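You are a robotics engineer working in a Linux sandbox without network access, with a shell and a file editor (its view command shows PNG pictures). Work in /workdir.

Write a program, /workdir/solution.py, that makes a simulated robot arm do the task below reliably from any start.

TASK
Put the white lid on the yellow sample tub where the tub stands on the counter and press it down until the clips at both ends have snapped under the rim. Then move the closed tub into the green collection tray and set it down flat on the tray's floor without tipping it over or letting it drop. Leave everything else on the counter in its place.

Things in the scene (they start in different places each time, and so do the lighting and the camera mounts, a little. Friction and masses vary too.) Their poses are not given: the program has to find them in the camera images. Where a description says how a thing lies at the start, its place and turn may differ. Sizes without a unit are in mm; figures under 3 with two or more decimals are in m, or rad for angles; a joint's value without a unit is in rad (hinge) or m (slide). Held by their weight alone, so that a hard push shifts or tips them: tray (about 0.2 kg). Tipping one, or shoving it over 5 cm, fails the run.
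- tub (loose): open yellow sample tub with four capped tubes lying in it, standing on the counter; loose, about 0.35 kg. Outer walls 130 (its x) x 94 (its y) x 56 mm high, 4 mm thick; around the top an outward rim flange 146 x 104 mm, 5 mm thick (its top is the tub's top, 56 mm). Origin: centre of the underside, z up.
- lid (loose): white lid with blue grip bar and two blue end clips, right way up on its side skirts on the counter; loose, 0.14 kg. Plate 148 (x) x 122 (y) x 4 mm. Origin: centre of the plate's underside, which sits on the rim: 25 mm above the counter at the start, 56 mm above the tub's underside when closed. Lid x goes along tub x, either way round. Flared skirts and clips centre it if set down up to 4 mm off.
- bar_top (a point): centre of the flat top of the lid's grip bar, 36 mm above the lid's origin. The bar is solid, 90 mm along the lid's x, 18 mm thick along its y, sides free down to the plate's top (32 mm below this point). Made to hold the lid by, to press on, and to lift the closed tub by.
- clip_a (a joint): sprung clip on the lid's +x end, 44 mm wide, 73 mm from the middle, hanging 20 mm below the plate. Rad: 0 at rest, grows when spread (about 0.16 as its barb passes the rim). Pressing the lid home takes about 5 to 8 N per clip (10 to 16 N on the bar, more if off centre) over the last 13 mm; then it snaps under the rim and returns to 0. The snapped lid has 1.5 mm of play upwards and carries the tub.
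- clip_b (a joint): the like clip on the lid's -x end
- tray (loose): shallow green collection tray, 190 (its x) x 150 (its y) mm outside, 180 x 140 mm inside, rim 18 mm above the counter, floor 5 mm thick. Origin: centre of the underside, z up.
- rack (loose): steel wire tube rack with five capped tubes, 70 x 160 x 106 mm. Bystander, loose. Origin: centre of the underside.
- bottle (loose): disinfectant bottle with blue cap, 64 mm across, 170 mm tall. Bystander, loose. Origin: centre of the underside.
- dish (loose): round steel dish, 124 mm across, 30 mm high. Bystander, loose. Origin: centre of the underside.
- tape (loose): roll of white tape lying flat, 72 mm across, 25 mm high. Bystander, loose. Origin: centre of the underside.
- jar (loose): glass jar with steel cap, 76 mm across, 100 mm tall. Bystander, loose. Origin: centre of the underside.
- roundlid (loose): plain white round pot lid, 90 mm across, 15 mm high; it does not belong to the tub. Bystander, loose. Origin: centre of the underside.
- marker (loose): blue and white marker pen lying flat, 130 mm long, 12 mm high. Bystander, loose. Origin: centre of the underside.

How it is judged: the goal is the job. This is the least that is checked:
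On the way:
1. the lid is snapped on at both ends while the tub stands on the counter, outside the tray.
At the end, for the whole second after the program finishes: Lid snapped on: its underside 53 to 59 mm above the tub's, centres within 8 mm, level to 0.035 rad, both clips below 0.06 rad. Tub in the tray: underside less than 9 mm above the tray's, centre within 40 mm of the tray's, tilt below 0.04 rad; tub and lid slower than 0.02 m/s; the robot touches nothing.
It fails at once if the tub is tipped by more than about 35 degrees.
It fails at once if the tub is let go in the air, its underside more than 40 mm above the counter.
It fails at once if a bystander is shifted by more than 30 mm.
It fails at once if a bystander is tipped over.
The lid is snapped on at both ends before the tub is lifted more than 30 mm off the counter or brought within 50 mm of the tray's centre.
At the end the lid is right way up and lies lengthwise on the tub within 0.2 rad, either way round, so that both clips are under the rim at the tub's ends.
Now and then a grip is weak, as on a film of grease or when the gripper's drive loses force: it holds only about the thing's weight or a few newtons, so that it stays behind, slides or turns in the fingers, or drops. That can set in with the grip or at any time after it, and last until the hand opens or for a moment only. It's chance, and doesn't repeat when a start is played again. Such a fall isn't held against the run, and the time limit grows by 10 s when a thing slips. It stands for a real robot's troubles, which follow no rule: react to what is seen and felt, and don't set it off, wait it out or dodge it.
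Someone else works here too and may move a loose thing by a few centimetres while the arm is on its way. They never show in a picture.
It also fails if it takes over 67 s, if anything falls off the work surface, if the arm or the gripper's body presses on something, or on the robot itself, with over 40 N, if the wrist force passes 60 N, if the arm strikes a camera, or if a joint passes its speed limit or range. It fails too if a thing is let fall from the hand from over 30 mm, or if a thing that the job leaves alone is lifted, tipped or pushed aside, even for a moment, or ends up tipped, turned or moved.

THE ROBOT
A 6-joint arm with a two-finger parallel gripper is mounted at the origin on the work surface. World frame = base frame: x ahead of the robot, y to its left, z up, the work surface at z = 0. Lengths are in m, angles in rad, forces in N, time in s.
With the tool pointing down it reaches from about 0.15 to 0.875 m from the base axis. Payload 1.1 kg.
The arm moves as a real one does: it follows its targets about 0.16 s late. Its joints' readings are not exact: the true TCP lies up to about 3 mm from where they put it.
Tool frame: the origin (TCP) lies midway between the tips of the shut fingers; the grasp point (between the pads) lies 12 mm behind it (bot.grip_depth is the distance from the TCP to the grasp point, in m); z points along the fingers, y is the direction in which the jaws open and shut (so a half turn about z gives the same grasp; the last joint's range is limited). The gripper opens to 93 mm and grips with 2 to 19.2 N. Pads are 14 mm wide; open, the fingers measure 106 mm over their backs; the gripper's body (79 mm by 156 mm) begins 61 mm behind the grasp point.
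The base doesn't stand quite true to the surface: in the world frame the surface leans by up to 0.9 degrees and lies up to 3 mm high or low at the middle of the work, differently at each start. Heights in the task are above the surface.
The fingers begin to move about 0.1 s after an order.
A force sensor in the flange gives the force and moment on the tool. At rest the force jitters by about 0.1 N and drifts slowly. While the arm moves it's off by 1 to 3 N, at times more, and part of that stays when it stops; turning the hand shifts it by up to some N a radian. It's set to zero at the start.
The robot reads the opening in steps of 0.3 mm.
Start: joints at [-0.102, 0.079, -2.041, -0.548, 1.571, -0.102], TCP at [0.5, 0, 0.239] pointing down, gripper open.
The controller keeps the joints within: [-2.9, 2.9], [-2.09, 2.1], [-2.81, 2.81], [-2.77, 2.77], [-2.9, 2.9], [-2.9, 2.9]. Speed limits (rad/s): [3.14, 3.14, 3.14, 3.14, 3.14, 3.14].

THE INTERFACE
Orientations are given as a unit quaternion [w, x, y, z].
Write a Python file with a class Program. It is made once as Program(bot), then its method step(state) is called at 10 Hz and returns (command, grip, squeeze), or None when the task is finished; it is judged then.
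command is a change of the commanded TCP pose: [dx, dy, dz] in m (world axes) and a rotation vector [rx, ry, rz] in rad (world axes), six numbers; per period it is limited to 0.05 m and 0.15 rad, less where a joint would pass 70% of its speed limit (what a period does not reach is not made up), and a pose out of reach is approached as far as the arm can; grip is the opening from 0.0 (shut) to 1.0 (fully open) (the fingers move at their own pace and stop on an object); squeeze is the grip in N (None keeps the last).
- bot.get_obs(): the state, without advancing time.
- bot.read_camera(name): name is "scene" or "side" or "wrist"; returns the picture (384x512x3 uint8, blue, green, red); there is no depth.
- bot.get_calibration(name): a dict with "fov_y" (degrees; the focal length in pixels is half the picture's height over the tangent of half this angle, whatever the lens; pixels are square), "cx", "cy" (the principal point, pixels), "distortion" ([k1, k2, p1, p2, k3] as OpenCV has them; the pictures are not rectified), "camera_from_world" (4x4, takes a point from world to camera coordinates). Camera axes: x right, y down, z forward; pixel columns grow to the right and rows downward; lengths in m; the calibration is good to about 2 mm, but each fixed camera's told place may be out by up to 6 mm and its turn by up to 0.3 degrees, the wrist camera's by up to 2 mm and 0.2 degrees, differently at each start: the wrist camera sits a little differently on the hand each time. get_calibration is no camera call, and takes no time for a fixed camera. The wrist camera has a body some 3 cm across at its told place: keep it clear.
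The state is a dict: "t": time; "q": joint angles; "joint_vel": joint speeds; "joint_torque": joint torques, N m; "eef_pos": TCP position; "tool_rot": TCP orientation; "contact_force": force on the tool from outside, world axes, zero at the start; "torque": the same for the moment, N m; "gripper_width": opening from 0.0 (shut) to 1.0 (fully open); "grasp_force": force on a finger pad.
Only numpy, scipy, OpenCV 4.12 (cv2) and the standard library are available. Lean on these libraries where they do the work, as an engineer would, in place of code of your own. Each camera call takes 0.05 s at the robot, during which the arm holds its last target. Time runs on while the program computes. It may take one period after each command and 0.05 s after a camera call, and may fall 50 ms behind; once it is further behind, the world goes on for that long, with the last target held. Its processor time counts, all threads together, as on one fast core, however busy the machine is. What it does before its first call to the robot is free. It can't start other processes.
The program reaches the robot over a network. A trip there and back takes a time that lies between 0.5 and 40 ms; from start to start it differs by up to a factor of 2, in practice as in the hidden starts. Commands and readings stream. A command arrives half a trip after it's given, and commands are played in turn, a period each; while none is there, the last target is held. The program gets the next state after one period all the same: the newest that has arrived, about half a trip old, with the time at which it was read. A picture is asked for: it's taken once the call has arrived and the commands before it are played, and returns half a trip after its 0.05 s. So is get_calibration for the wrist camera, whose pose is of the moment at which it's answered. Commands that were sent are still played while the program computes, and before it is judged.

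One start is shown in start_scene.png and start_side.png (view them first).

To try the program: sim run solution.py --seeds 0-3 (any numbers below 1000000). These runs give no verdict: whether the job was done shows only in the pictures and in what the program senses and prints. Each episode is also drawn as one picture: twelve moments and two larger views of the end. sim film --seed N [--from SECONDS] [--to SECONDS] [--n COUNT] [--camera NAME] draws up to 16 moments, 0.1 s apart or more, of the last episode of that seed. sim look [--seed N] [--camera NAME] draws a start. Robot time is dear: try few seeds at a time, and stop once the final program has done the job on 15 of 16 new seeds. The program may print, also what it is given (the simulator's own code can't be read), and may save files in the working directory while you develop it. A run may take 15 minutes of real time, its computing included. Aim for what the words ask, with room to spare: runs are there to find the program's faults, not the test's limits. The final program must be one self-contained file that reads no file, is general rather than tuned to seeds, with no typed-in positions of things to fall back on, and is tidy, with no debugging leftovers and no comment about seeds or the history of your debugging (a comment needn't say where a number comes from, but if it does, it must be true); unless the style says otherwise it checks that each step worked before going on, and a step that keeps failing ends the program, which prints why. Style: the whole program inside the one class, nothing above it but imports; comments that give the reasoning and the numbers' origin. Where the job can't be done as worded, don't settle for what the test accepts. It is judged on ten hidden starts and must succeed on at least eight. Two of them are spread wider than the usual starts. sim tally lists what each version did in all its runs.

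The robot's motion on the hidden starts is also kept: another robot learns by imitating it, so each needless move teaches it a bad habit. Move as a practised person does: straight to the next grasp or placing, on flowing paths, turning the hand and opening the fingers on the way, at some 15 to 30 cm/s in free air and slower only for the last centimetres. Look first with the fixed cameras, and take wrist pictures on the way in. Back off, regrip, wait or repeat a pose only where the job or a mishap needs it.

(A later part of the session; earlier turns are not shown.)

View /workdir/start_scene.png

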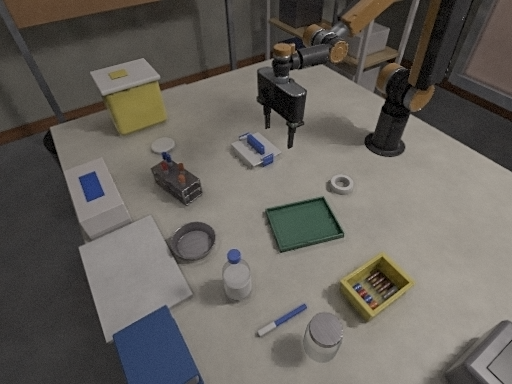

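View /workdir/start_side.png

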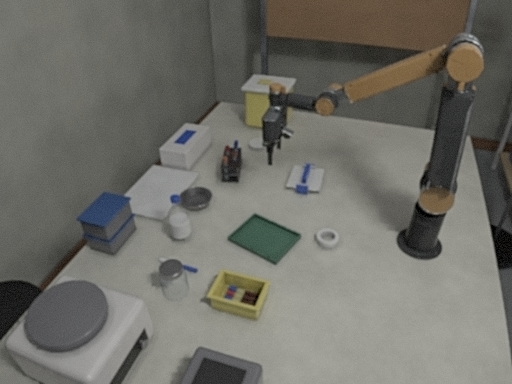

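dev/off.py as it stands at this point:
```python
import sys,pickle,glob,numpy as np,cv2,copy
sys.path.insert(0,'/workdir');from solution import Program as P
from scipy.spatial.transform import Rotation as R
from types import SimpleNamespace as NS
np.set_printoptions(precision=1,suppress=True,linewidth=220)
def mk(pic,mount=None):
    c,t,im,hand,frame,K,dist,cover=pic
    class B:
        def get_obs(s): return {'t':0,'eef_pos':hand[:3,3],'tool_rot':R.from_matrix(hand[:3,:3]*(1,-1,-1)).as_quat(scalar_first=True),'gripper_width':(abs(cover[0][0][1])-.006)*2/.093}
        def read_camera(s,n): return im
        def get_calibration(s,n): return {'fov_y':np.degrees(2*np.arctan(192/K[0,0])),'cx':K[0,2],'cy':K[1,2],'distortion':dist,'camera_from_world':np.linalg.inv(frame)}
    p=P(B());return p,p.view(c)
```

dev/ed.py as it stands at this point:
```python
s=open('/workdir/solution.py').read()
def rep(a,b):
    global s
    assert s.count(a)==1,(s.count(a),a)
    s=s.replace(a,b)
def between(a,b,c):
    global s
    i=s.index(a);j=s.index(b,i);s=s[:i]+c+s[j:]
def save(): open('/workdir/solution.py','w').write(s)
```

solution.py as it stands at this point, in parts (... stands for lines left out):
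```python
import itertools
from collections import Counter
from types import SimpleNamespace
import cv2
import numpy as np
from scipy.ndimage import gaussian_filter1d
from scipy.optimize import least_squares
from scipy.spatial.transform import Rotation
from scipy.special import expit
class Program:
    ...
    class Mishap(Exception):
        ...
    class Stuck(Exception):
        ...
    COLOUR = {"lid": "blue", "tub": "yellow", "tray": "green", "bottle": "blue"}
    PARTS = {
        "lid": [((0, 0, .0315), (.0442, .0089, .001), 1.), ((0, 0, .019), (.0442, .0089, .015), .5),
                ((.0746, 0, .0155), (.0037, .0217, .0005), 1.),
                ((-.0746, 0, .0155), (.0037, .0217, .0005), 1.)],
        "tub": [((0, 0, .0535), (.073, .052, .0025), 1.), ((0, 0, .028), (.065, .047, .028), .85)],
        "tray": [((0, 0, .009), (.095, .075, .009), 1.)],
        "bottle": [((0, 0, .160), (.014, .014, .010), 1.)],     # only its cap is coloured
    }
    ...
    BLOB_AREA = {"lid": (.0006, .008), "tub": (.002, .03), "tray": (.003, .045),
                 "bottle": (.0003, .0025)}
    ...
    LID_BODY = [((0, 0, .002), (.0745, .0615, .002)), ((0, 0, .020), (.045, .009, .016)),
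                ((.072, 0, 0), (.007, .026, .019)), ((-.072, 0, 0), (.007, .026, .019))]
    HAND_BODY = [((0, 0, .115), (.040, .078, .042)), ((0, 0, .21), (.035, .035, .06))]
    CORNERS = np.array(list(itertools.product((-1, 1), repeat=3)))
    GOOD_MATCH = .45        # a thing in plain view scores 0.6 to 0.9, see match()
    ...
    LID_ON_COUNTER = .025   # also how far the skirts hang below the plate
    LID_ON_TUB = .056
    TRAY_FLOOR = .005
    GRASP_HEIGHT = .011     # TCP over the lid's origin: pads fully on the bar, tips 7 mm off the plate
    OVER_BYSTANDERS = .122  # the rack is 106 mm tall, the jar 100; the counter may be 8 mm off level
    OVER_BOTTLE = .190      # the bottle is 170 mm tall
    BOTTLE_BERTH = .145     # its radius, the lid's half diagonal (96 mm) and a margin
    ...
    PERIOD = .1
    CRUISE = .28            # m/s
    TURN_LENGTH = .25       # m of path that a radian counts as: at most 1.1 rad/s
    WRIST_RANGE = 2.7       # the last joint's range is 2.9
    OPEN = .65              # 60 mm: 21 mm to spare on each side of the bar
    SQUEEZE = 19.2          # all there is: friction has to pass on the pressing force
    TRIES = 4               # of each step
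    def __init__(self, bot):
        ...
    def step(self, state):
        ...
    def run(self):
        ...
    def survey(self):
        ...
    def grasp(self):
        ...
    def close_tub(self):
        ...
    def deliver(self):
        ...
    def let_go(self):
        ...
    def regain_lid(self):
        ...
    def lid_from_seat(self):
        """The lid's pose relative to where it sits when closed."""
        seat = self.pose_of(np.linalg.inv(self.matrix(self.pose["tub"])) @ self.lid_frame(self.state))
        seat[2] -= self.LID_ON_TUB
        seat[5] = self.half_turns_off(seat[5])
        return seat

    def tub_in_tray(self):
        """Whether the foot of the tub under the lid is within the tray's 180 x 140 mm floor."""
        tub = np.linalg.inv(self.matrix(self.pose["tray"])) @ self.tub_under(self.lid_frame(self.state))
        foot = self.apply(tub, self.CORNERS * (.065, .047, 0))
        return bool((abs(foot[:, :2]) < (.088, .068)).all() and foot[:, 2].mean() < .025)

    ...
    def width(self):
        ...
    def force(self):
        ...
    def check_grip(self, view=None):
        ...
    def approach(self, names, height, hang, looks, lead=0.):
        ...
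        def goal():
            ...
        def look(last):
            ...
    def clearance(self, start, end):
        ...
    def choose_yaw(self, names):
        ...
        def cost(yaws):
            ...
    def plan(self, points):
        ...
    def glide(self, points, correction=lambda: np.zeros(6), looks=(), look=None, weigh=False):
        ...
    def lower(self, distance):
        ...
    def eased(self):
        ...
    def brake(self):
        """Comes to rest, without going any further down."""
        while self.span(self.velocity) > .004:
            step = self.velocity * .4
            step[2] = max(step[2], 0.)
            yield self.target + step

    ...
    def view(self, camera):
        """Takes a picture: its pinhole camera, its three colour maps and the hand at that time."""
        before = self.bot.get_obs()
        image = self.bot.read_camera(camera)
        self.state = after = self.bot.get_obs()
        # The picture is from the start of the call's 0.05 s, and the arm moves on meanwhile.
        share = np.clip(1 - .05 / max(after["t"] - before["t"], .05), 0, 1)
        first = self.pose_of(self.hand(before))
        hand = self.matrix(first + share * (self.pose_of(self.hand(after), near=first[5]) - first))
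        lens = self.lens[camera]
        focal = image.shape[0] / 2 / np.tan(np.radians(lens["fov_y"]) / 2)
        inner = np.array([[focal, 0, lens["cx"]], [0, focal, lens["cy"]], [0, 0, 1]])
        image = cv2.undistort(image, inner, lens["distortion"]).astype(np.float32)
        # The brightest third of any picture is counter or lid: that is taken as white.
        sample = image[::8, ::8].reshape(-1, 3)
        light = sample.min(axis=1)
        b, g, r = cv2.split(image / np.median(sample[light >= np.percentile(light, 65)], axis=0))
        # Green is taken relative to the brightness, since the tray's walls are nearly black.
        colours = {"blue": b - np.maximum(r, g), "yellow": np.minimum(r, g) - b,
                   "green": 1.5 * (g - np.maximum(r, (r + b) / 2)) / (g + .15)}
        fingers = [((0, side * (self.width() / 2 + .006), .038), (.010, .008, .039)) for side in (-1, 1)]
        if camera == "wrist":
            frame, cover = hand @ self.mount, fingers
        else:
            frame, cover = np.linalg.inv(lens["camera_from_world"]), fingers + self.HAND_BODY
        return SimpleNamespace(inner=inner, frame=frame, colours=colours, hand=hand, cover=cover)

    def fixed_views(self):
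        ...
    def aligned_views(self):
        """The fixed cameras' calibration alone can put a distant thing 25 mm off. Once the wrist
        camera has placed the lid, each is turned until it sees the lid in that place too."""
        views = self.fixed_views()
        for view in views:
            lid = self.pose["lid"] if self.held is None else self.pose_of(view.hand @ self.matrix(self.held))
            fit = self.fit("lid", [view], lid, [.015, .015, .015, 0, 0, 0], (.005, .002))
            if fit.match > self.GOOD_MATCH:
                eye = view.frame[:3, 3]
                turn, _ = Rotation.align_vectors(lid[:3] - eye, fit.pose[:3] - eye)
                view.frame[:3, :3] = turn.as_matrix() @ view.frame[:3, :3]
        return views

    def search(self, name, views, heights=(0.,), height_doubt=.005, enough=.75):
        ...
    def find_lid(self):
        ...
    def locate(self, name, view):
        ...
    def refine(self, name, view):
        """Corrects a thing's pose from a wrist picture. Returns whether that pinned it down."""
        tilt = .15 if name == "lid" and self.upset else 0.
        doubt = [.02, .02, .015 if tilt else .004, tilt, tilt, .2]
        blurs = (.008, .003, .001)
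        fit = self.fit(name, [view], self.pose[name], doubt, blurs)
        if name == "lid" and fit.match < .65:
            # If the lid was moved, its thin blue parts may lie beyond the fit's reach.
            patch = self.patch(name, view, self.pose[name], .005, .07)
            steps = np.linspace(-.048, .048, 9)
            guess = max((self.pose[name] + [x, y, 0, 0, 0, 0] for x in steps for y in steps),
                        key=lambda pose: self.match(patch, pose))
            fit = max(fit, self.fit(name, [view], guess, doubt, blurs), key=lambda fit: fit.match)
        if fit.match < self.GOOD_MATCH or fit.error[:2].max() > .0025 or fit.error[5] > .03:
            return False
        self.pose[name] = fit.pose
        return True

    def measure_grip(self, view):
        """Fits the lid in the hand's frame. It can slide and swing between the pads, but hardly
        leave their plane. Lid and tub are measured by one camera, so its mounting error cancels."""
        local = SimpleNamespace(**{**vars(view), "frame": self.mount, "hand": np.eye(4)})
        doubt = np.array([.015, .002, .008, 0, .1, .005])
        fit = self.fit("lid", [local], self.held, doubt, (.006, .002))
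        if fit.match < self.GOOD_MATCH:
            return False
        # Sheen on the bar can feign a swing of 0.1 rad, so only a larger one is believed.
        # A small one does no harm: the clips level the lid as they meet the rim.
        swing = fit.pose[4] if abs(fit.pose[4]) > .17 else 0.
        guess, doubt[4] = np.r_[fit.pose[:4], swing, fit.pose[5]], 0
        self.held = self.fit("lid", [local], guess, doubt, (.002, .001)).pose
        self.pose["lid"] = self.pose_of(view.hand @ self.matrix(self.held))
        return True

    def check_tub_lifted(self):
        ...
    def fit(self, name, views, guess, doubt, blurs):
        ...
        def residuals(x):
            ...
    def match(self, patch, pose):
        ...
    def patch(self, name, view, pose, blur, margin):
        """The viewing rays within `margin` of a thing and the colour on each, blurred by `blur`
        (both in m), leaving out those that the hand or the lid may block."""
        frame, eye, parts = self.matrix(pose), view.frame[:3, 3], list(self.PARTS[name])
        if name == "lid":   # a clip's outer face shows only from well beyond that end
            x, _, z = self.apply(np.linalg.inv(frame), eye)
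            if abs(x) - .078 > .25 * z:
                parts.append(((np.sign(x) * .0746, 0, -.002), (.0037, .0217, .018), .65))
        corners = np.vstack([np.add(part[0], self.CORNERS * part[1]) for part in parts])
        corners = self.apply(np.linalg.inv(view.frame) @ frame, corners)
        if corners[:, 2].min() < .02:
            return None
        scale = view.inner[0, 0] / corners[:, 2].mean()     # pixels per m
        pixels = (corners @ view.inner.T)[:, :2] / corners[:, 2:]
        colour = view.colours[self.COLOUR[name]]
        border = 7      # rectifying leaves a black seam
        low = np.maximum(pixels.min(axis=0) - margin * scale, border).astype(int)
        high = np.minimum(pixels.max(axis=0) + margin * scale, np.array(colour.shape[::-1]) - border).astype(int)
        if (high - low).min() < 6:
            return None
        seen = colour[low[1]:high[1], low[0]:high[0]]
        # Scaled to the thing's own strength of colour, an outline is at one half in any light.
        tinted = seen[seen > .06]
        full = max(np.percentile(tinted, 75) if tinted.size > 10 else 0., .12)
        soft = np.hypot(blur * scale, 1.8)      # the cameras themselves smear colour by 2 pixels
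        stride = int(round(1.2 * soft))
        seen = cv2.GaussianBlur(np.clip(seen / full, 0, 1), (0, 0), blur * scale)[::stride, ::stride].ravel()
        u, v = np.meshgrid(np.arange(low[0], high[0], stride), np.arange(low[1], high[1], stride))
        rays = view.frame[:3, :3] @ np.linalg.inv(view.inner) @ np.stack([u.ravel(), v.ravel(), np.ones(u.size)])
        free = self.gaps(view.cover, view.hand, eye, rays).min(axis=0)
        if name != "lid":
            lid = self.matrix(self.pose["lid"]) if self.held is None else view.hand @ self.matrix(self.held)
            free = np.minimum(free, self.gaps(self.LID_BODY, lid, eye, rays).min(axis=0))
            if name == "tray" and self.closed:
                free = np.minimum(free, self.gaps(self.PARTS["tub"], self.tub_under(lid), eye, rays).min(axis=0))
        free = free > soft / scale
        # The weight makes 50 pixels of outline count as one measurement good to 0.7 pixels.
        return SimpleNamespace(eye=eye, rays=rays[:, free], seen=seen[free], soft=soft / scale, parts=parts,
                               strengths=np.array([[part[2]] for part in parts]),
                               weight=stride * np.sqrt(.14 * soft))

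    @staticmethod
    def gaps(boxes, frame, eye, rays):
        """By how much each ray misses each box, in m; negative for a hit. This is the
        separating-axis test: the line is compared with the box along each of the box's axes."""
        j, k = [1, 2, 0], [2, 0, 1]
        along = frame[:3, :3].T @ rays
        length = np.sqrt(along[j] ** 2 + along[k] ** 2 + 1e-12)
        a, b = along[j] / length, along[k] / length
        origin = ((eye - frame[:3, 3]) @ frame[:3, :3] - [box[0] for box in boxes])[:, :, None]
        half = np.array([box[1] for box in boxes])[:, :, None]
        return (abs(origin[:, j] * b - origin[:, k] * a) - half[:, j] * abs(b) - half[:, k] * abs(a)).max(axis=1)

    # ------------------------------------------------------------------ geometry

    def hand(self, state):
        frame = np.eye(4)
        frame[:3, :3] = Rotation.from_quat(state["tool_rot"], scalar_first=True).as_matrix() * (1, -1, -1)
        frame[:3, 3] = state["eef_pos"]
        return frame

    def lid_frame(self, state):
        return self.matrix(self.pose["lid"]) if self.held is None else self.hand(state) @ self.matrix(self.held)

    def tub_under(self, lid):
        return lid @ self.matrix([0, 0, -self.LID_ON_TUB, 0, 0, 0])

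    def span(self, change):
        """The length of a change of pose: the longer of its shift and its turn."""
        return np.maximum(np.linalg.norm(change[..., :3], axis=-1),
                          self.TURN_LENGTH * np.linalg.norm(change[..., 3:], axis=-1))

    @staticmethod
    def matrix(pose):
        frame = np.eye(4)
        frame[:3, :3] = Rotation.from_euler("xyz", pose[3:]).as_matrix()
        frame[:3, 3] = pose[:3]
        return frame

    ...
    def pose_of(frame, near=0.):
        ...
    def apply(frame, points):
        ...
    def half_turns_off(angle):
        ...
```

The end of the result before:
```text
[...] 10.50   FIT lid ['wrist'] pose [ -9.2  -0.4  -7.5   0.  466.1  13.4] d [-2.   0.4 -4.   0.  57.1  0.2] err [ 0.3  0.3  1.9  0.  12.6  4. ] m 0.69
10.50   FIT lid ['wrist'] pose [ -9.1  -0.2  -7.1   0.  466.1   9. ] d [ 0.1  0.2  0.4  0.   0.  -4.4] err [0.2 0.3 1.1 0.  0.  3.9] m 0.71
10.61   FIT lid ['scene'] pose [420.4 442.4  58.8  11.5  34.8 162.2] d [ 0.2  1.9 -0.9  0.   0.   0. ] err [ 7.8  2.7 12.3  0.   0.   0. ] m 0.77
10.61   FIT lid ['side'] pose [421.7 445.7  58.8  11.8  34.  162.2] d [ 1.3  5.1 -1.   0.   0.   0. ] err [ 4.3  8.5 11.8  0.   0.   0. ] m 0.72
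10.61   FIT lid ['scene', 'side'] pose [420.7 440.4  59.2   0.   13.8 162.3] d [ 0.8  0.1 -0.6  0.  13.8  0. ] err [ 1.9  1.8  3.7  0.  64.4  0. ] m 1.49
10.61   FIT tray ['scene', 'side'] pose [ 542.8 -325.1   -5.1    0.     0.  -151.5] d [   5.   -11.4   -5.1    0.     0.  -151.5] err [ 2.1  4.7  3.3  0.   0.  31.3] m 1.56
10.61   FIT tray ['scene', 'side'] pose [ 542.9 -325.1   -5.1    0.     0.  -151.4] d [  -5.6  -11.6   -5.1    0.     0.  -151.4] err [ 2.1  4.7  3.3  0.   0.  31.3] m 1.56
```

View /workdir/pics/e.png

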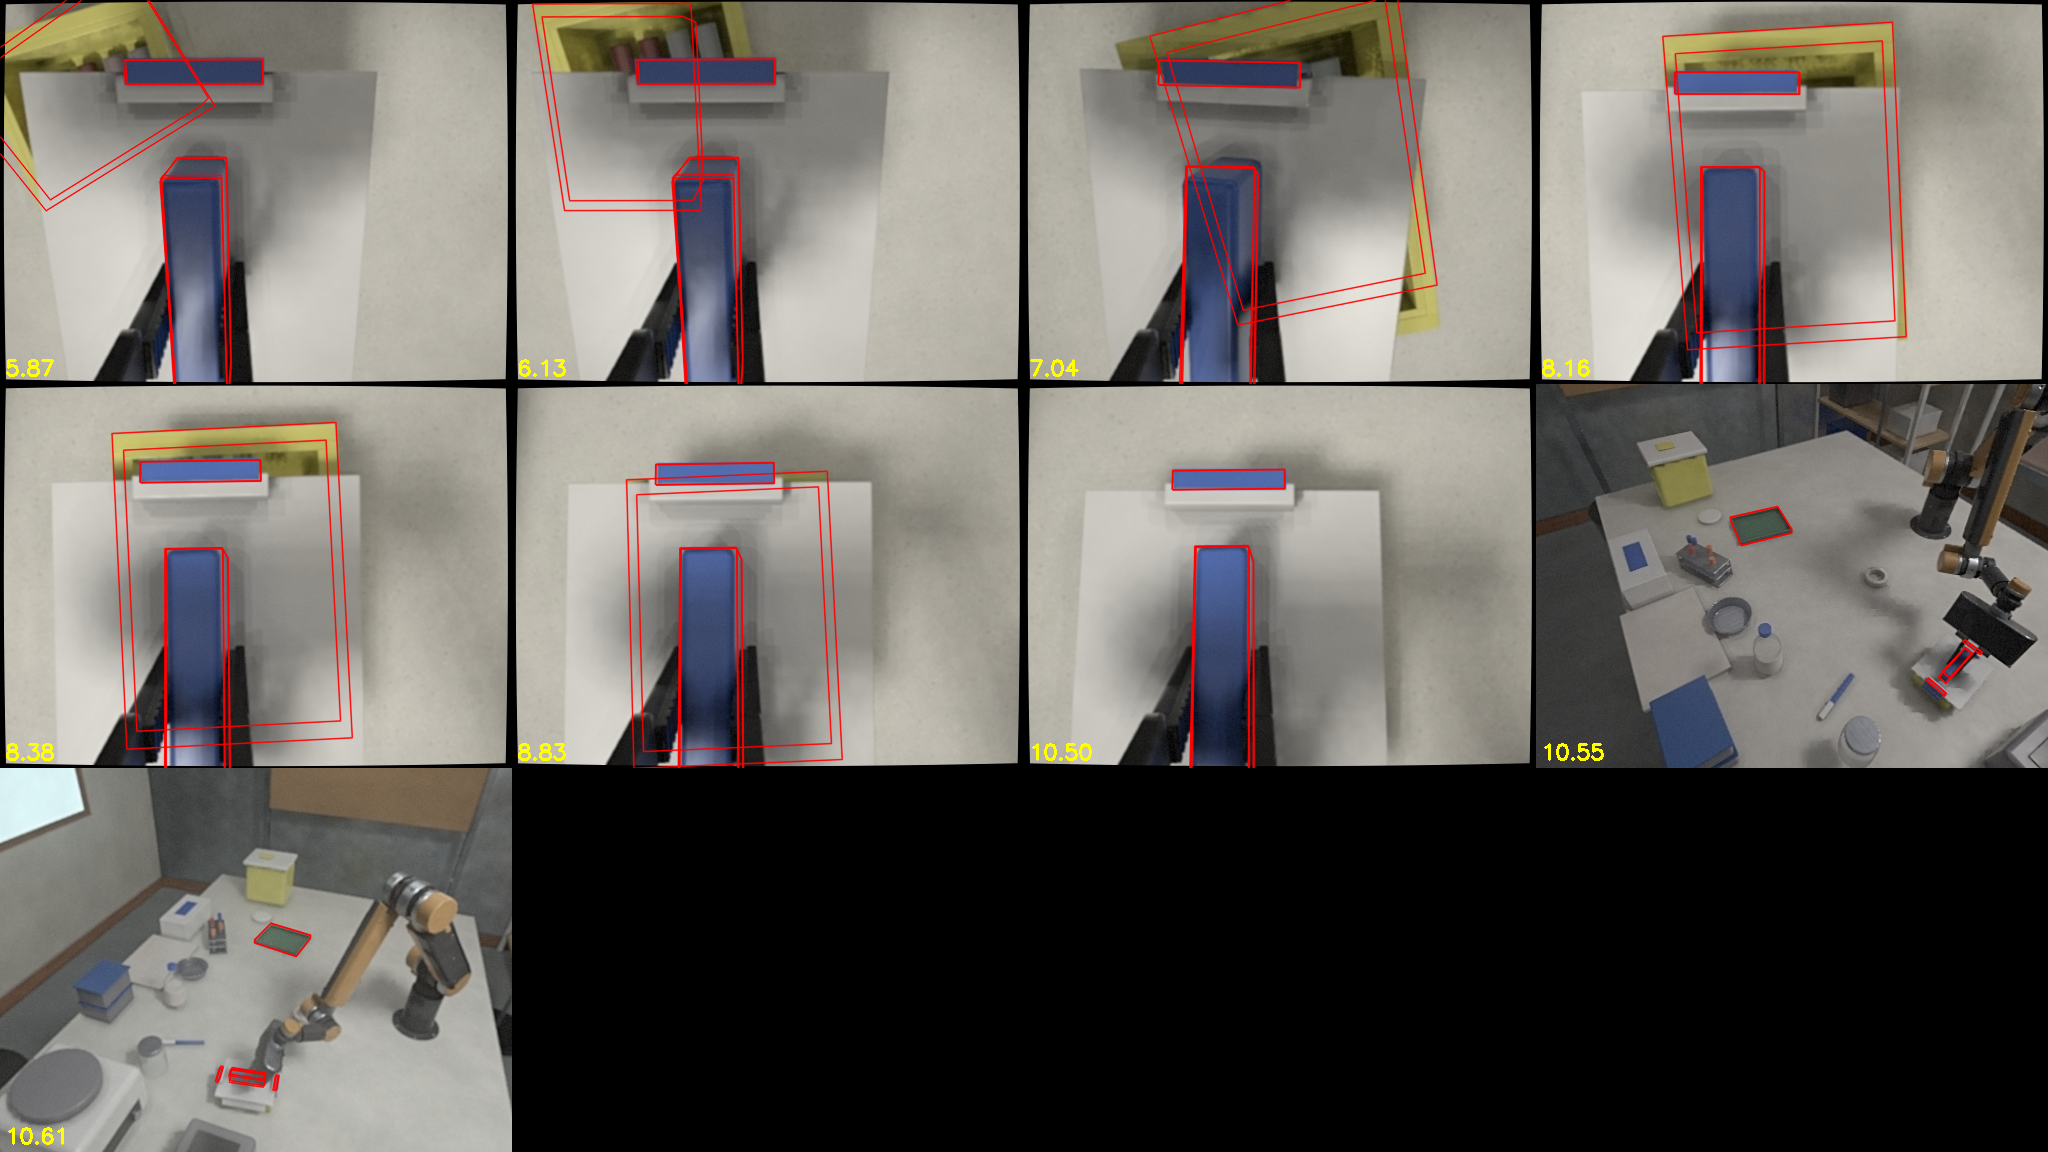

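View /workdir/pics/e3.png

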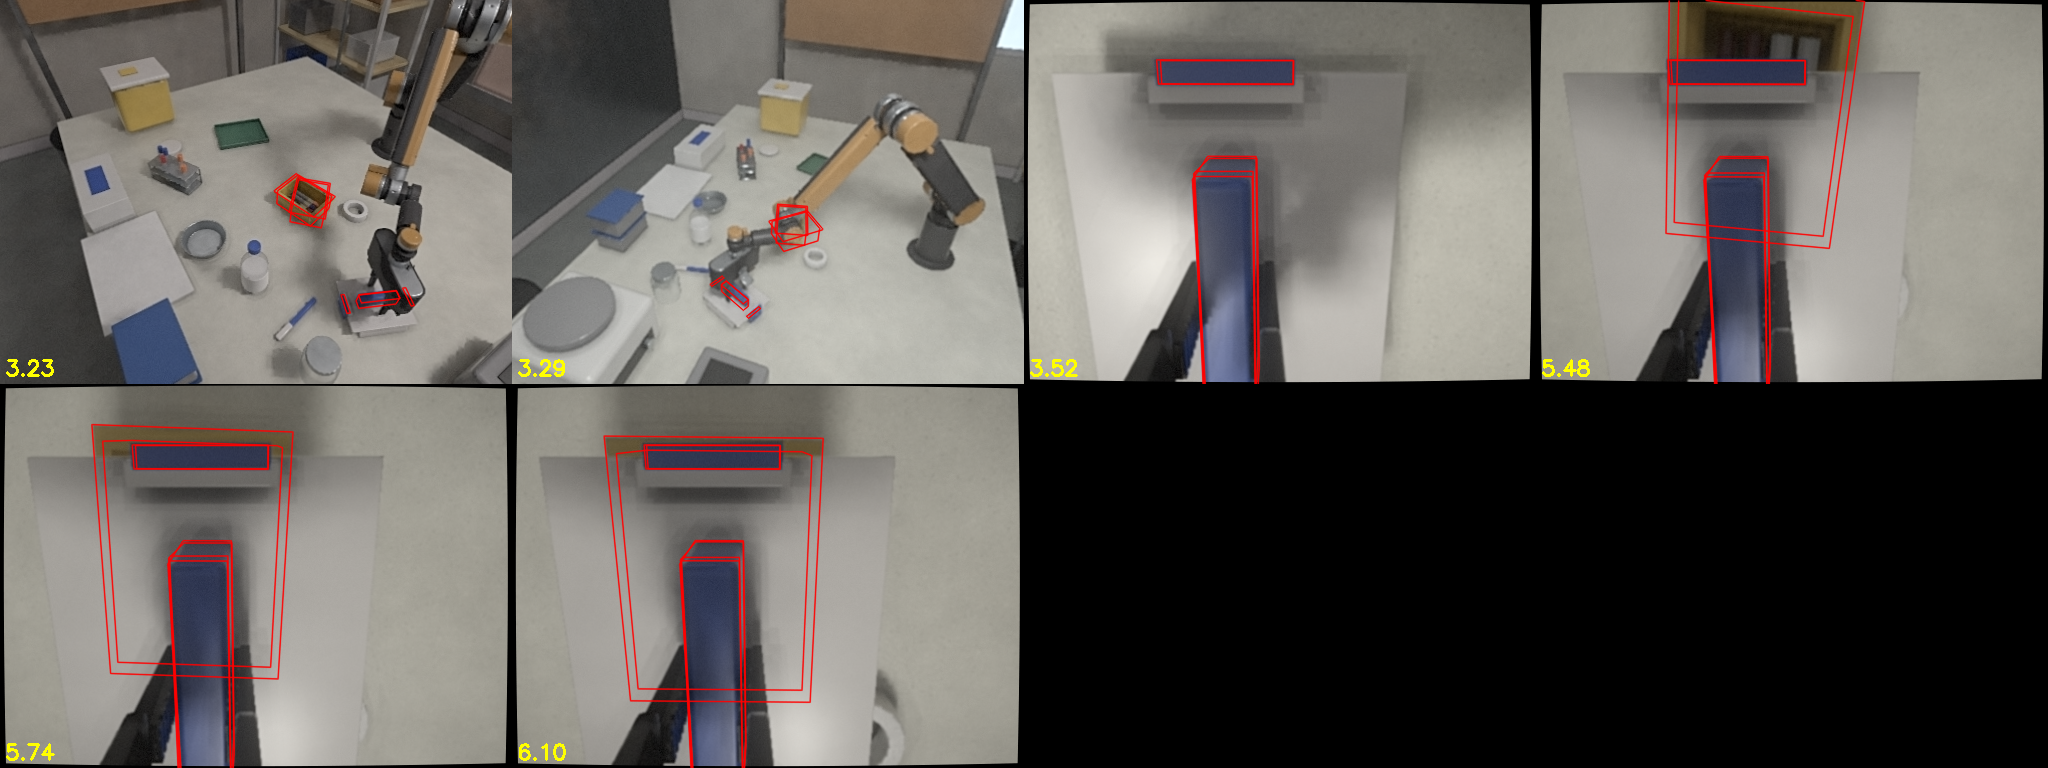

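```bash
cd /workdir; mkdir -p data/old; cp data/r_* data/old/; cat > dev/t6.py <<'E'
from off import *
from collections import Counter
rng=np.random.default_rng(0);C=Counter();nom=[]
for f in sorted(glob.glob('data/old/r_*')):
    L,pics,fits=pickle.load(open(f,'rb'))
    for name in('tub','tray'):
        w=[x for x in fits if x[1]==name and len(x[2])==1];g=[x for x in w if x[7]>.45]
        if not g: continue
        tr=g[-1][5].copy();tol=.003 if name=='tub' else .008
        if '573_' in f and name=='tub': w=w[:2];tr=np.array([.395,.4375,0,0,0,.16]);tol=.007
        for x in w[:4]:
            p,v=mk(pics[x[2][0]]);p.held=x[9];p.closed=x[10]
            for k in range(13):
                a=rng.uniform(0,6.28);m=rng.uniform(0,.045) if k else .004
                p.pose=dict(x[8]);p.pose[name]=tr+[m*np.cos(a),m*np.sin(a),rng.normal(.003,.003),0,0,rng.uniform(-.25,.25)*(k>0)]
                F=[];fit=P.fit;p.fit=lambda *a:(F.append(fit(p,*a)),F[-1])[1]
                ok=p.refine(name,v);e=p.pose[name]-tr;bad=np.hypot(*e[:2])>tol or abs(e[2])>.012
                C[name,'rej' if not ok else 'bad' if bad else 'ok']+=1
                if ok and bad: print(f,name,x[0],e*1e3,F[-1].error*1e3,round(F[-1].match,2))
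                if k==0 and name=='tub': nom.append(F[-1].match*100)
print(C);print(np.array(nom))
E
python3 dev/t6.py | tail -32
python3 - <<'E'
import sys;sys.path.insert(0,'dev')
from ed import *
between('''        tinted = seen[seen > .06]''','''        soft = np.hypot''','''        tinted = seen[seen > .05]
        seen = np.clip(seen / max(np.percentile(tinted, 75) if tinted.size > 10 else 0., .09), 0, 1)
        if name == "tub" and view.close:    # the model is solid, so paint over the tubes inside
            outlines, _ = cv2.findContours((seen > .6).astype(np.uint8), cv2.RETR_EXTERNAL, cv2.CHAIN_APPROX_SIMPLE)
            solid = np.zeros_like(seen)
            for outline in outlines:
                cv2.fillConvexPoly(solid, cv2.convexHull(outline), 1.)
            seen = np.maximum(seen, cv2.erode(solid, np.ones((7, 7))))
''')
rep("cv2.GaussianBlur(np.clip(seen / full, 0, 1), (0, 0)","cv2.GaussianBlur(seen, (0, 0)")
rep("colours=colours, hand=hand, cover=cover)","colours=colours, hand=hand, cover=cover,\n                               close=camera == \"wrist\")")
rep('''        if fit.match < self.GOOD_MATCH or fit.error[:2].max() > .0025 or fit.error[5] > .03:
            return False
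''','''        # A partly hidden outline can also fit a wrong pose. That shows as a leap beyond all doubt.
        leap = abs(fit.pose - self.pose[name]) > 3.5 * np.array(doubt) + 1e-9
        if leap.any() or fit.match < self.GOOD_MATCH or fit.error[:2].max() > .0025 or fit.error[5] > .03:
            return False
''')
rep('''        """Comes to rest, without going any further down."""
''','''        """Comes to rest, without going any further down."""
        if self.velocity[2] < 0:
            yield self.eased()
''')
save()
E
python3 dev/t6.py | tail -32
```

```text
data/old/r_509_282.pkl tub 6.675 [   2.9   14.     7.1    0.     0.  -243.4] [ 0.8  0.5  1.3  0.   0.  13.1] 0.64
data/old/r_509_282.pkl tub 6.675 [   3.    14.     6.5    0.     0.  -243.6] [ 0.8  0.5  1.3  0.   0.  13. ] 0.64
data/old/r_509_282.pkl tub 6.675 [   3.2   14.1    5.9    0.     0.  -246.8] [ 0.8  0.4  1.3  0.   0.  13.2] 0.64
data/old/r_509_282.pkl tub 6.675 [   3.    13.9    6.2    0.     0.  -243. ] [ 0.8  0.5  1.3  0.   0.  13. ] 0.64
data/old/r_509_282.pkl tub 6.675 [  6.3 -16.4  -8.3   0.    0.  456.9] [ 0.5  0.5  2.   0.   0.  10.4] 0.64
data/old/r_509_282.pkl tub 6.675 [   3.2   14.     5.7    0.     0.  -246.2] [ 0.8  0.4  1.3  0.   0.  13. ] 0.64
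data/old/r_509_282.pkl tub 6.675 [   3.    13.9    5.5    0.     0.  -243.5] [ 0.8  0.5  1.3  0.   0.  12.7] 0.64
data/old/r_509_282.pkl tub 6.675 [   3.1   14.1    6.     0.     0.  -246.1] [ 0.8  0.4  1.3  0.   0.  12.5] 0.64
data/old/r_509_282.pkl tub 6.675 [   3.2   14.     5.7    0.     0.  -246. ] [ 0.8  0.4  1.3  0.   0.  13. ] 0.64
data/old/r_509_282.pkl tub 6.675 [   3.1   14.1    5.5    0.     0.  -246. ] [ 0.8  0.4  1.3  0.   0.  12.5] 0.64
data/old/r_509_282.pkl tub 6.675 [   3.    14.     5.9    0.     0.  -243.2] [ 0.8  0.5  1.3  0.   0.  12.6] 0.64
data/old/r_509_282.pkl tub 7.6 [ -12.9   -9.2   -2.4    0.     0.  -186.8] [0.5 0.4 1.8 0.  0.  5.6] 0.56
data/old/r_509_282.pkl tray 12.55 [  -7.9  -26.   -10.2    0.     0.  -357.3] [0.4 0.9 2.2 0.  0.  7.4] 0.58
data/old/r_509_282.pkl tray 12.55 [  -7.8  -26.7  -13.7    0.     0.  -373.1] [0.4 0.9 2.2 0.  0.  7.6] 0.57
data/old/r_528_419.pkl tub 5.4833 [-8.7  5.7  1.6  0.   0.  88.2] [ 1.5  0.9  1.3  0.   0.  24.6] 0.46
data/old/r_528_419.pkl tub 6.1 [-27.9  -4.4   4.3   0.    0.  -83.5] [1.1 0.3 2.9 0.  0.  6.9] 0.7
data/old/r_573_-109.pkl tub 6.1333 [ -12.8   13.     4.8    0.     0.  -300.3] [ 0.5  0.8  1.2  0.   0.  11.6] 0.64
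data/old/r_573_-109.pkl tub 6.1333 [  -3.7   37.4  -45.8    0.     0.  -258.4] [ 1.   1.7  1.8  0.   0.  25. ] 0.54
data/old/r_573_-109.pkl tub 6.1333 [ -12.6   13.2    3.8    0.     0.  -297.8] [ 0.5  0.8  1.2  0.   0.  11.7] 0.64
data/old/r_573_-109.pkl tub 6.1333 [ -12.7   13.3    4.2    0.     0.  -301.3] [ 0.5  0.8  1.2  0.   0.  11.8] 0.64
data/old/r_573_-109.pkl tub 6.1333 [ -12.6   13.3    3.6    0.     0.  -297.5] [ 0.5  0.8  1.2  0.   0.  11.5] 0.64
data/old/r_573_-109.pkl tub 6.1333 [ -12.9   12.9    5.4    0.     0.  -301.3] [ 0.5  0.8  1.2  0.   0.  11.8] 0.64
data/old/r_573_-109.pkl tub 6.1333 [  3.8   5.9 -17.1   0.    0.  971.7] [0.4 1.  2.1 0.  0.  6.3] 0.53
data/old/r_573_-109.pkl tub 6.1333 [ -12.6   13.2    3.6    0.     0.  -296.7] [ 0.5  0.8  1.2  0.   0.  11.6] 0.64
data/old/r_573_-109.pkl tub 6.1333 [ -12.7   13.2    4.2    0.     0.  -300.6] [ 0.5  0.8  1.2  0.   0.  11.8] 0.64
data/old/r_573_-109.pkl tub 6.1333 [ -12.7   13.1    4.1    0.     0.  -296.9] [ 0.5  0.8  1.2  0.   0.  11.5] 0.64
data/old/r_573_-109.pkl tub 6.1333 [  3.6   5.  -15.3   0.    0.  969.3] [0.4 1.  2.1 0.  0.  6.3] 0.53
data/old/r_573_-109.pkl tub 6.1333 [ -12.6   13.2    3.7    0.     0.  -296.9] [ 0.5  0.8  1.2  0.   0.  11.6] 0.64
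data/old/r_598_135.pkl tub 6.625 [ -7.3  16.8   1.4   0.    0.  199.5] [0.3 0.7 4.  0.  0.  6.4] 0.54
data/old/r_598_135.pkl tub 6.625 [ -7.5  16.2  10.8   0.    0.  196.3] [0.3 0.6 3.4 0.  0.  6.4] 0.54
Counter({('tray', 'ok'): 245, ('tub', 'ok'): 115, ('tub', 'rej'): 101, ('tray', 'rej'): 64, ('tub', 'bad'): 31, ('tray', 'bad'): 3})
[77.1 77.3 78.2 30.  30.  30.  66.8 64.3 76.8 71.5 46.1 59.1 55.1 80.8 64.3 30.  30.  71.6 74.5]
data/old/r_483_-382.pkl tub 7.6333 [  5.7 -12.6   2.6   0.    0.  -34.3] [0.6 1.2 3.2 0.  0.  6.2] 0.82
data/old/r_509_282.pkl tub 6.675 [   3.    13.7    6.1    0.     0.  -239.5] [ 0.9  0.6  1.3  0.   0.  14.4] 0.71
data/old/r_509_282.pkl tub 6.675 [   2.7   13.3    5.3    0.     0.  -231.5] [ 0.8  0.7  1.3  0.   0.  15.3] 0.71
data/old/r_509_282.pkl tub 6.675 [   2.8   13.7    7.3    0.     0.  -237.6] [ 0.9  0.6  1.3  0.   0.  14.6] 0.71
data/old/r_509_282.pkl tub 6.675 [   3.1   13.8    6.8    0.     0.  -242.7] [ 0.9  0.5  1.3  0.   0.  14.8] 0.71
data/old/r_509_282.pkl tub 6.675 [   3.1   13.8    6.2    0.     0.  -241.4] [ 0.9  0.5  1.3  0.   0.  14.7] 0.71
data/old/r_509_282.pkl tub 6.675 [   2.8   13.6    6.4    0.     0.  -235.9] [ 0.8  0.6  1.3  0.   0.  14.7] 0.71
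data/old/r_509_282.pkl tub 6.675 [   3.1   13.7    5.9    0.     0.  -240.9] [ 0.9  0.5  1.3  0.   0.  14.6] 0.71
data/old/r_509_282.pkl tub 6.675 [   2.8   13.4    5.7    0.     0.  -233.8] [ 0.8  0.6  1.3  0.   0.  14.8] 0.71
data/old/r_509_282.pkl tub 6.675 [   3.1   13.8    6.2    0.     0.  -241.4] [ 0.9  0.5  1.3  0.   0.  14.6] 0.71
data/old/r_509_282.pkl tub 6.675 [   3.    13.7    6.     0.     0.  -240.5] [ 0.9  0.5  1.3  0.   0.  14.5] 0.71
data/old/r_509_282.pkl tub 6.675 [   3.1   13.7    5.8    0.     0.  -240.8] [ 0.9  0.5  1.3  0.   0.  14.4] 0.71
data/old/r_509_282.pkl tub 6.675 [   2.9   13.7    6.1    0.     0.  -238.8] [ 0.8  0.6  1.3  0.   0.  14.2] 0.71
data/old/r_509_282.pkl tray 12.55 [  -7.9  -26.   -10.2    0.     0.  -357.4] [0.4 0.9 2.2 0.  0.  7.4] 0.58
data/old/r_528_419.pkl tub 5.4833 [  11.6  -10.4    8.6    0.     0.  -715.9] [ 0.6  1.   4.   0.   0.  17.5] 0.78
data/old/r_528_419.pkl tub 6.1 [-27.8  -4.5   4.6   0.    0.  -83.9] [1.1 0.3 2.8 0.  0.  6.8] 0.7
data/old/r_528_419.pkl tub 6.1 [-18.9  -2.5   7.6   0.    0.  -71. ] [1.4 0.3 3.4 0.  0.  6.1] 0.71
data/old/r_528_419.pkl tub 6.1 [-27.2  -4.4   1.4   0.    0.  -82.8] [1.6 0.4 3.9 0.  0.  6.7] 0.47
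data/old/r_573_-109.pkl tub 6.1333 [ -12.6   12.1    5.3    0.     0.  -289.2] [ 0.5  0.9  1.2  0.   0.  13.4] 0.73
data/old/r_573_-109.pkl tub 6.1333 [ -12.5   12.2    4.6    0.     0.  -287.3] [ 0.5  0.9  1.2  0.   0.  12.7] 0.73
data/old/r_573_-109.pkl tub 6.1333 [ -12.5   12.2    4.5    0.     0.  -287.1] [ 0.5  0.9  1.2  0.   0.  12.6] 0.73
data/old/r_573_-109.pkl tub 6.1333 [ -12.6   11.9    5.7    0.     0.  -288.3] [ 0.5  0.9  1.2  0.   0.  13.1] 0.73
data/old/r_573_-109.pkl tub 6.1333 [ -12.5   12.3    4.8    0.     0.  -290.4] [ 0.6  0.9  1.2  0.   0.  13.8] 0.73
data/old/r_573_-109.pkl tub 6.1333 [ -12.6   12.1    4.8    0.     0.  -286.9] [ 0.5  0.9  1.2  0.   0.  12.5] 0.73
data/old/r_573_-109.pkl tub 6.1333 [ -12.4   12.3    4.6    0.     0.  -289.1] [ 0.6  0.9  1.2  0.   0.  13.7] 0.73
data/old/r_598_135.pkl tub 6.625 [ -6.8  16.9  11.1   0.    0.  187.8] [0.3 0.6 3.3 0.  0.  5.7] 0.52
Counter({('tray', 'ok'): 244, ('tub', 'ok'): 116, ('tub', 'rej'): 106, ('tray', 'rej'): 67, ('tub', 'bad'): 25, ('tray', 'bad'): 1})
[91.7 87.1 79.2 30.  30.  30.  67.2 70.6 83.2 77.3 82.5 59.6 55.3 90.9 73.  30.  30.  75.7 81.3]
```

```bash
cd /workdir; cat > dev/t7.py <<'E'
from off import *
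rows=[]
for n,t in(('509_282',6.675),('573_-109',6.1333),('528_419',5.4833),('528_419',6.1),('598_135',6.625),('483_-382',7.6333)):
    L,pics,fits=pickle.load(open('data/old/r_%s.pkl'%n,'rb'));pic=[p for p in pics if abs(p[1]-t)<.01][0];p,v=mk(pic)
    im=cv2.undistort(pic[2],pic[5],pic[6]);y=cv2.cvtColor(np.clip(v.colours['yellow']*600+40,0,255).astype(np.uint8),cv2.COLOR_GRAY2BGR)
    rows.append(np.hstack([im[:190],y[:190]]))
cv2.imwrite('pics/e.png',np.hstack([np.vstack(rows[:3]),np.vstack(rows[3:])]))
E
python3 dev/t7.py
```

View /workdir/pics/e.png

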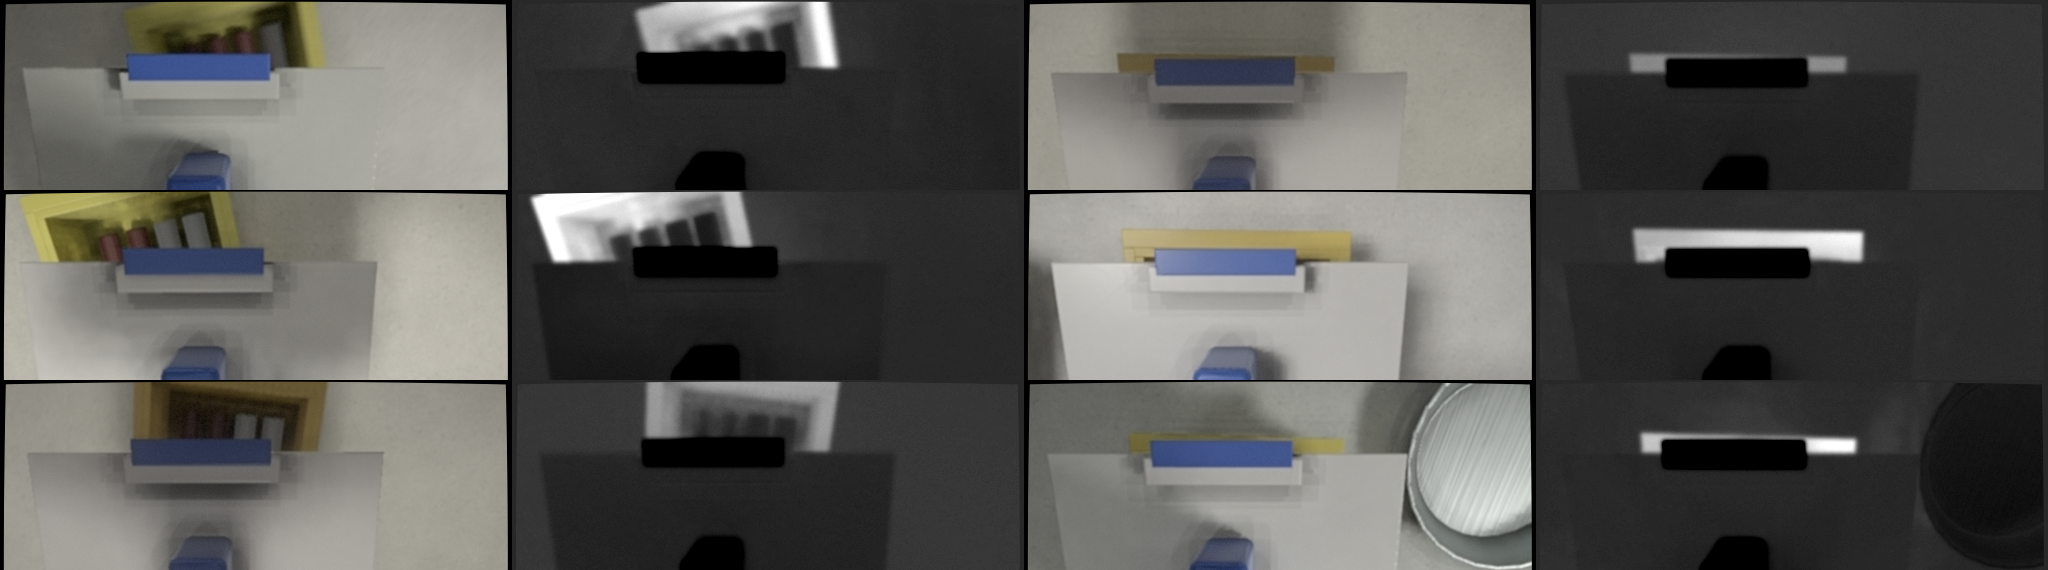

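```bash
cd /workdir; python3 - <<'E'
import sys;sys.path.insert(0,'dev')
from ed import *
between('''        if (high - low).min() < 6:''','''    @staticmethod
    def gaps(''','''        soft = np.hypot(blur * scale, 1.8)      # the cameras themselves smear colour by 2 pixels
        stride = int(round(soft))
        columns, rows = (high - low) // stride
        if min(columns, rows) < 2:
            return None
        # One ray through the middle of each cell of stride x stride pixels.
        u, v = np.meshgrid(*(start + (np.arange(count) + .5) * stride - .5
                             for start, count in zip(low, (columns, rows))))
        rays = view.frame[:3, :3] @ np.linalg.inv(view.inner) @ np.stack([u.ravel(), v.ravel(), np.ones(u.size)])
        free = self.blocked_by(name, view, rays).reshape(rows, columns) > (stride / 2 + 2) / scale
        if not free.any():
            return None
        seen = colour[low[1]:low[1] + rows * stride, low[0]:low[0] + columns * stride]
        seen = self.coverage(seen, seen[stride // 2::stride, stride // 2::stride][free],
                             fill=name == "tub" and view.close)
        seen = cv2.resize(seen, (columns, rows), interpolation=cv2.INTER_AREA)
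        # Blocked cells must not bleed into the others: blur the free ones only.
        total, share = (cv2.GaussianBlur(np.float32(cells), (0, 0), blur * scale / stride)[free]
                        for cells in (seen * free, free))
        # The weight makes 50 pixels of outline count as one measurement good to 0.7 pixels.
        return SimpleNamespace(eye=eye, rays=rays[:, free.ravel()], seen=total / share, soft=soft / scale,
                               parts=parts, strengths=np.array([[part[2]] for part in parts]),
                               weight=stride * np.sqrt(.14 * soft))

    @staticmethod
    def coverage(colour, sample, fill):
        """Scales a colour map from the counter's tint to the thing's own strength of colour,
        both taken from `sample`, so that an outline is at one half in any light."""
        tint = np.clip(np.percentile(sample, 20), 0, .06)
        strong = sample[sample > tint + .05]
        full = max(np.percentile(strong, 75) - tint if strong.size > 3 else 0., .09)
        covered = np.float32(np.clip((colour - tint) / full, 0, 1))
        if fill:    # the tub's model is solid, so paint over the tubes that lie in it
            outlines, _ = cv2.findContours(np.uint8(covered > .55), cv2.RETR_EXTERNAL, cv2.CHAIN_APPROX_SIMPLE)
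            solid = np.zeros_like(covered)
            for outline in outlines:
                cv2.fillConvexPoly(solid, cv2.convexHull(outline), 1.)
            covered = np.maximum(covered, cv2.erode(solid, np.ones((7, 7))))
        return covered

    def blocked_by(self, name, view, rays):
        """By how much each ray misses all that may stand in front of the named thing."""
        lid = self.matrix(self.pose.get("lid", np.zeros(6))) if self.held is None else view.hand @ self.matrix(self.held)
        blockers = [(view.cover, view.hand)]
        if name != "lid":
            blockers.append((self.LID_BODY, lid))
        if name == "tray" and self.closed:
            blockers.append((self.PARTS["tub"], self.tub_under(lid)))
        return np.vstack([self.gaps(boxes, frame, view.frame[:3, 3], rays) for boxes, frame in blockers]).min(axis=0)

''')
rep('''        lid = self.matrix(self.pose.get("lid", np.zeros(6))) if self.held is None else view.hand @ self.matrix(self.held)
        blockers = [(view.cover, view.hand)]
        if name != "lid":
            blockers.append((self.LID_BODY, lid))
        if name == "tray" and self.closed:
            blockers.append((self.PARTS["tub"], self.tub_under(lid)))
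''','''        blockers = [(view.cover, view.hand)]
        if name != "lid":
            blockers.append((self.LID_BODY, self.lid_frame(view.hand)))
        if name == "tray" and self.closed:
            blockers.append((self.PARTS["tub"], self.tub_under(self.lid_frame(view.hand))))
''')
import ed
ed.s=ed.s.replace("blocked_by","miss_blockers").replace("self.lid_frame(self.state)","self.lid_frame()")
between("    def lid_frame(","    def tub_under(",'''    def lid_frame(self, hand=None):
        """Where the lid is; if it is held, with the hand as it is now or as given."""
        if self.held is None:
            return self.matrix(self.pose["lid"])
        return (self.hand(self.state) if hand is None else hand) @ self.matrix(self.held)

''')
rep('''self.pose["lid"] if self.held is None else self.pose_of(view.hand @ self.matrix(self.held))''','self.pose_of(self.lid_frame(view.hand))')
ed.s=ed.s.replace("view.hand @ self.matrix(self.held)","self.lid_frame(view.hand)")
save()
E
python3 dev/t6.py | tail -32
```

```text
data/old/r_483_-382.pkl tub 7.6333 [  6.7 -15.6  -0.    0.    0.  -35.9] [0.8 1.5 3.4 0.  0.  8. ] 0.79
data/old/r_483_-382.pkl tub 7.6333 [ 12.4 -26.5   1.7   0.    0.  -49.5] [0.7 1.4 3.3 0.  0.  8.6] 0.78
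data/old/r_483_-382.pkl tub 7.6333 [  8.9 -19.8   2.5   0.    0.  -40.1] [1.2 2.3 3.8 0.  0.  8. ] 0.78
data/old/r_509_282.pkl tub 6.675 [   3.    14.2    4.8    0.     0.  -243.5] [ 0.9  0.5  1.4  0.   0.  13.7] 0.77
data/old/r_509_282.pkl tub 6.675 [   3.    14.1    4.1    0.     0.  -242.3] [ 0.8  0.5  1.4  0.   0.  13.7] 0.77
data/old/r_509_282.pkl tub 6.675 [   3.    14.4    6.3    0.     0.  -247.2] [ 0.9  0.5  1.3  0.   0.  14.3] 0.78
data/old/r_509_282.pkl tub 6.675 [   3.1   14.3    5.8    0.     0.  -247.1] [ 0.9  0.5  1.3  0.   0.  14.6] 0.77
data/old/r_509_282.pkl tub 6.675 [   3.    14.2    4.8    0.     0.  -243.8] [ 0.9  0.5  1.4  0.   0.  13.8] 0.77
data/old/r_509_282.pkl tub 6.675 [   3.    14.3    5.2    0.     0.  -245.4] [ 0.9  0.5  1.4  0.   0.  13.7] 0.77
data/old/r_509_282.pkl tub 6.675 [   3.    14.3    5.4    0.     0.  -244.4] [ 0.9  0.5  1.4  0.   0.  14. ] 0.77
data/old/r_509_282.pkl tub 6.675 [   3.    14.2    4.6    0.     0.  -243.6] [ 0.9  0.5  1.4  0.   0.  13.8] 0.77
data/old/r_509_282.pkl tub 6.675 [   3.    14.2    4.5    0.     0.  -242.9] [ 0.9  0.5  1.4  0.   0.  13.7] 0.77
data/old/r_509_282.pkl tub 6.675 [   3.1   14.3    4.9    0.     0.  -246.6] [ 0.9  0.5  1.4  0.   0.  13.7] 0.77
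data/old/r_509_282.pkl tub 6.675 [   3.    14.2    4.7    0.     0.  -243.1] [ 0.8  0.5  1.4  0.   0.  13.6] 0.77
data/old/r_509_282.pkl tub 6.675 [   3.1   14.2    4.5    0.     0.  -245.1] [ 0.9  0.5  1.4  0.   0.  13.8] 0.77
data/old/r_509_282.pkl tub 6.675 [   2.9   14.2    4.7    0.     0.  -242.3] [ 0.8  0.5  1.4  0.   0.  13.5] 0.77
data/old/r_528_419.pkl tub 5.4833 [  11.3   -8.7    8.2    0.     0.  -748.4] [ 0.6  1.   4.   0.   0.  18.4] 0.9
data/old/r_528_419.pkl tub 5.7417 [  9.7   5.5   4.5   0.    0.  153.2] [0.8 0.4 3.1 0.  0.  6.5] 0.46
data/old/r_528_419.pkl tub 6.1 [-28.2  -4.    1.7   0.    0.  -79. ] [2.4 0.5 3.9 0.  0.  9.6] 0.85
data/old/r_528_419.pkl tub 6.1 [-3.4  0.1  7.7  0.   0.  -1.9] [1.7 0.6 4.  0.  0.  9.6] 0.57
data/old/r_573_-109.pkl tub 6.1333 [ -12.9   12.     5.2    0.     0.  -287.7] [ 0.6  0.9  1.2  0.   0.  14.1] 0.73
data/old/r_573_-109.pkl tub 6.1333 [ -12.9   12.3    4.6    0.     0.  -288.9] [ 0.5  0.9  1.2  0.   0.  13.4] 0.73
data/old/r_573_-109.pkl tub 6.1333 [ -12.7   12.3    4.4    0.     0.  -287.7] [ 0.6  1.   1.2  0.   0.  14.6] 0.73
data/old/r_573_-109.pkl tub 6.1333 [ -12.9   12.     5.7    0.     0.  -289.3] [ 0.6  1.   1.2  0.   0.  14.8] 0.73
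data/old/r_573_-109.pkl tub 6.1333 [ -12.9   12.2    4.8    0.     0.  -288.5] [ 0.5  0.9  1.2  0.   0.  13.3] 0.73
data/old/r_573_-109.pkl tub 6.1333 [ -12.7   12.2    4.4    0.     0.  -286.4] [ 0.6  1.   1.2  0.   0.  14.5] 0.73
Counter({('tray', 'ok'): 248, ('tub', 'rej'): 111, ('tub', 'ok'): 110, ('tray', 'rej'): 64, ('tub', 'bad'): 26})
[91.4 88.9 76.5 30.  30.  30.  62.1 77.4 84.8 83.3 96.8 70.5 76.2 93.7 72.9 30.  30.  70.5 79.9]
```

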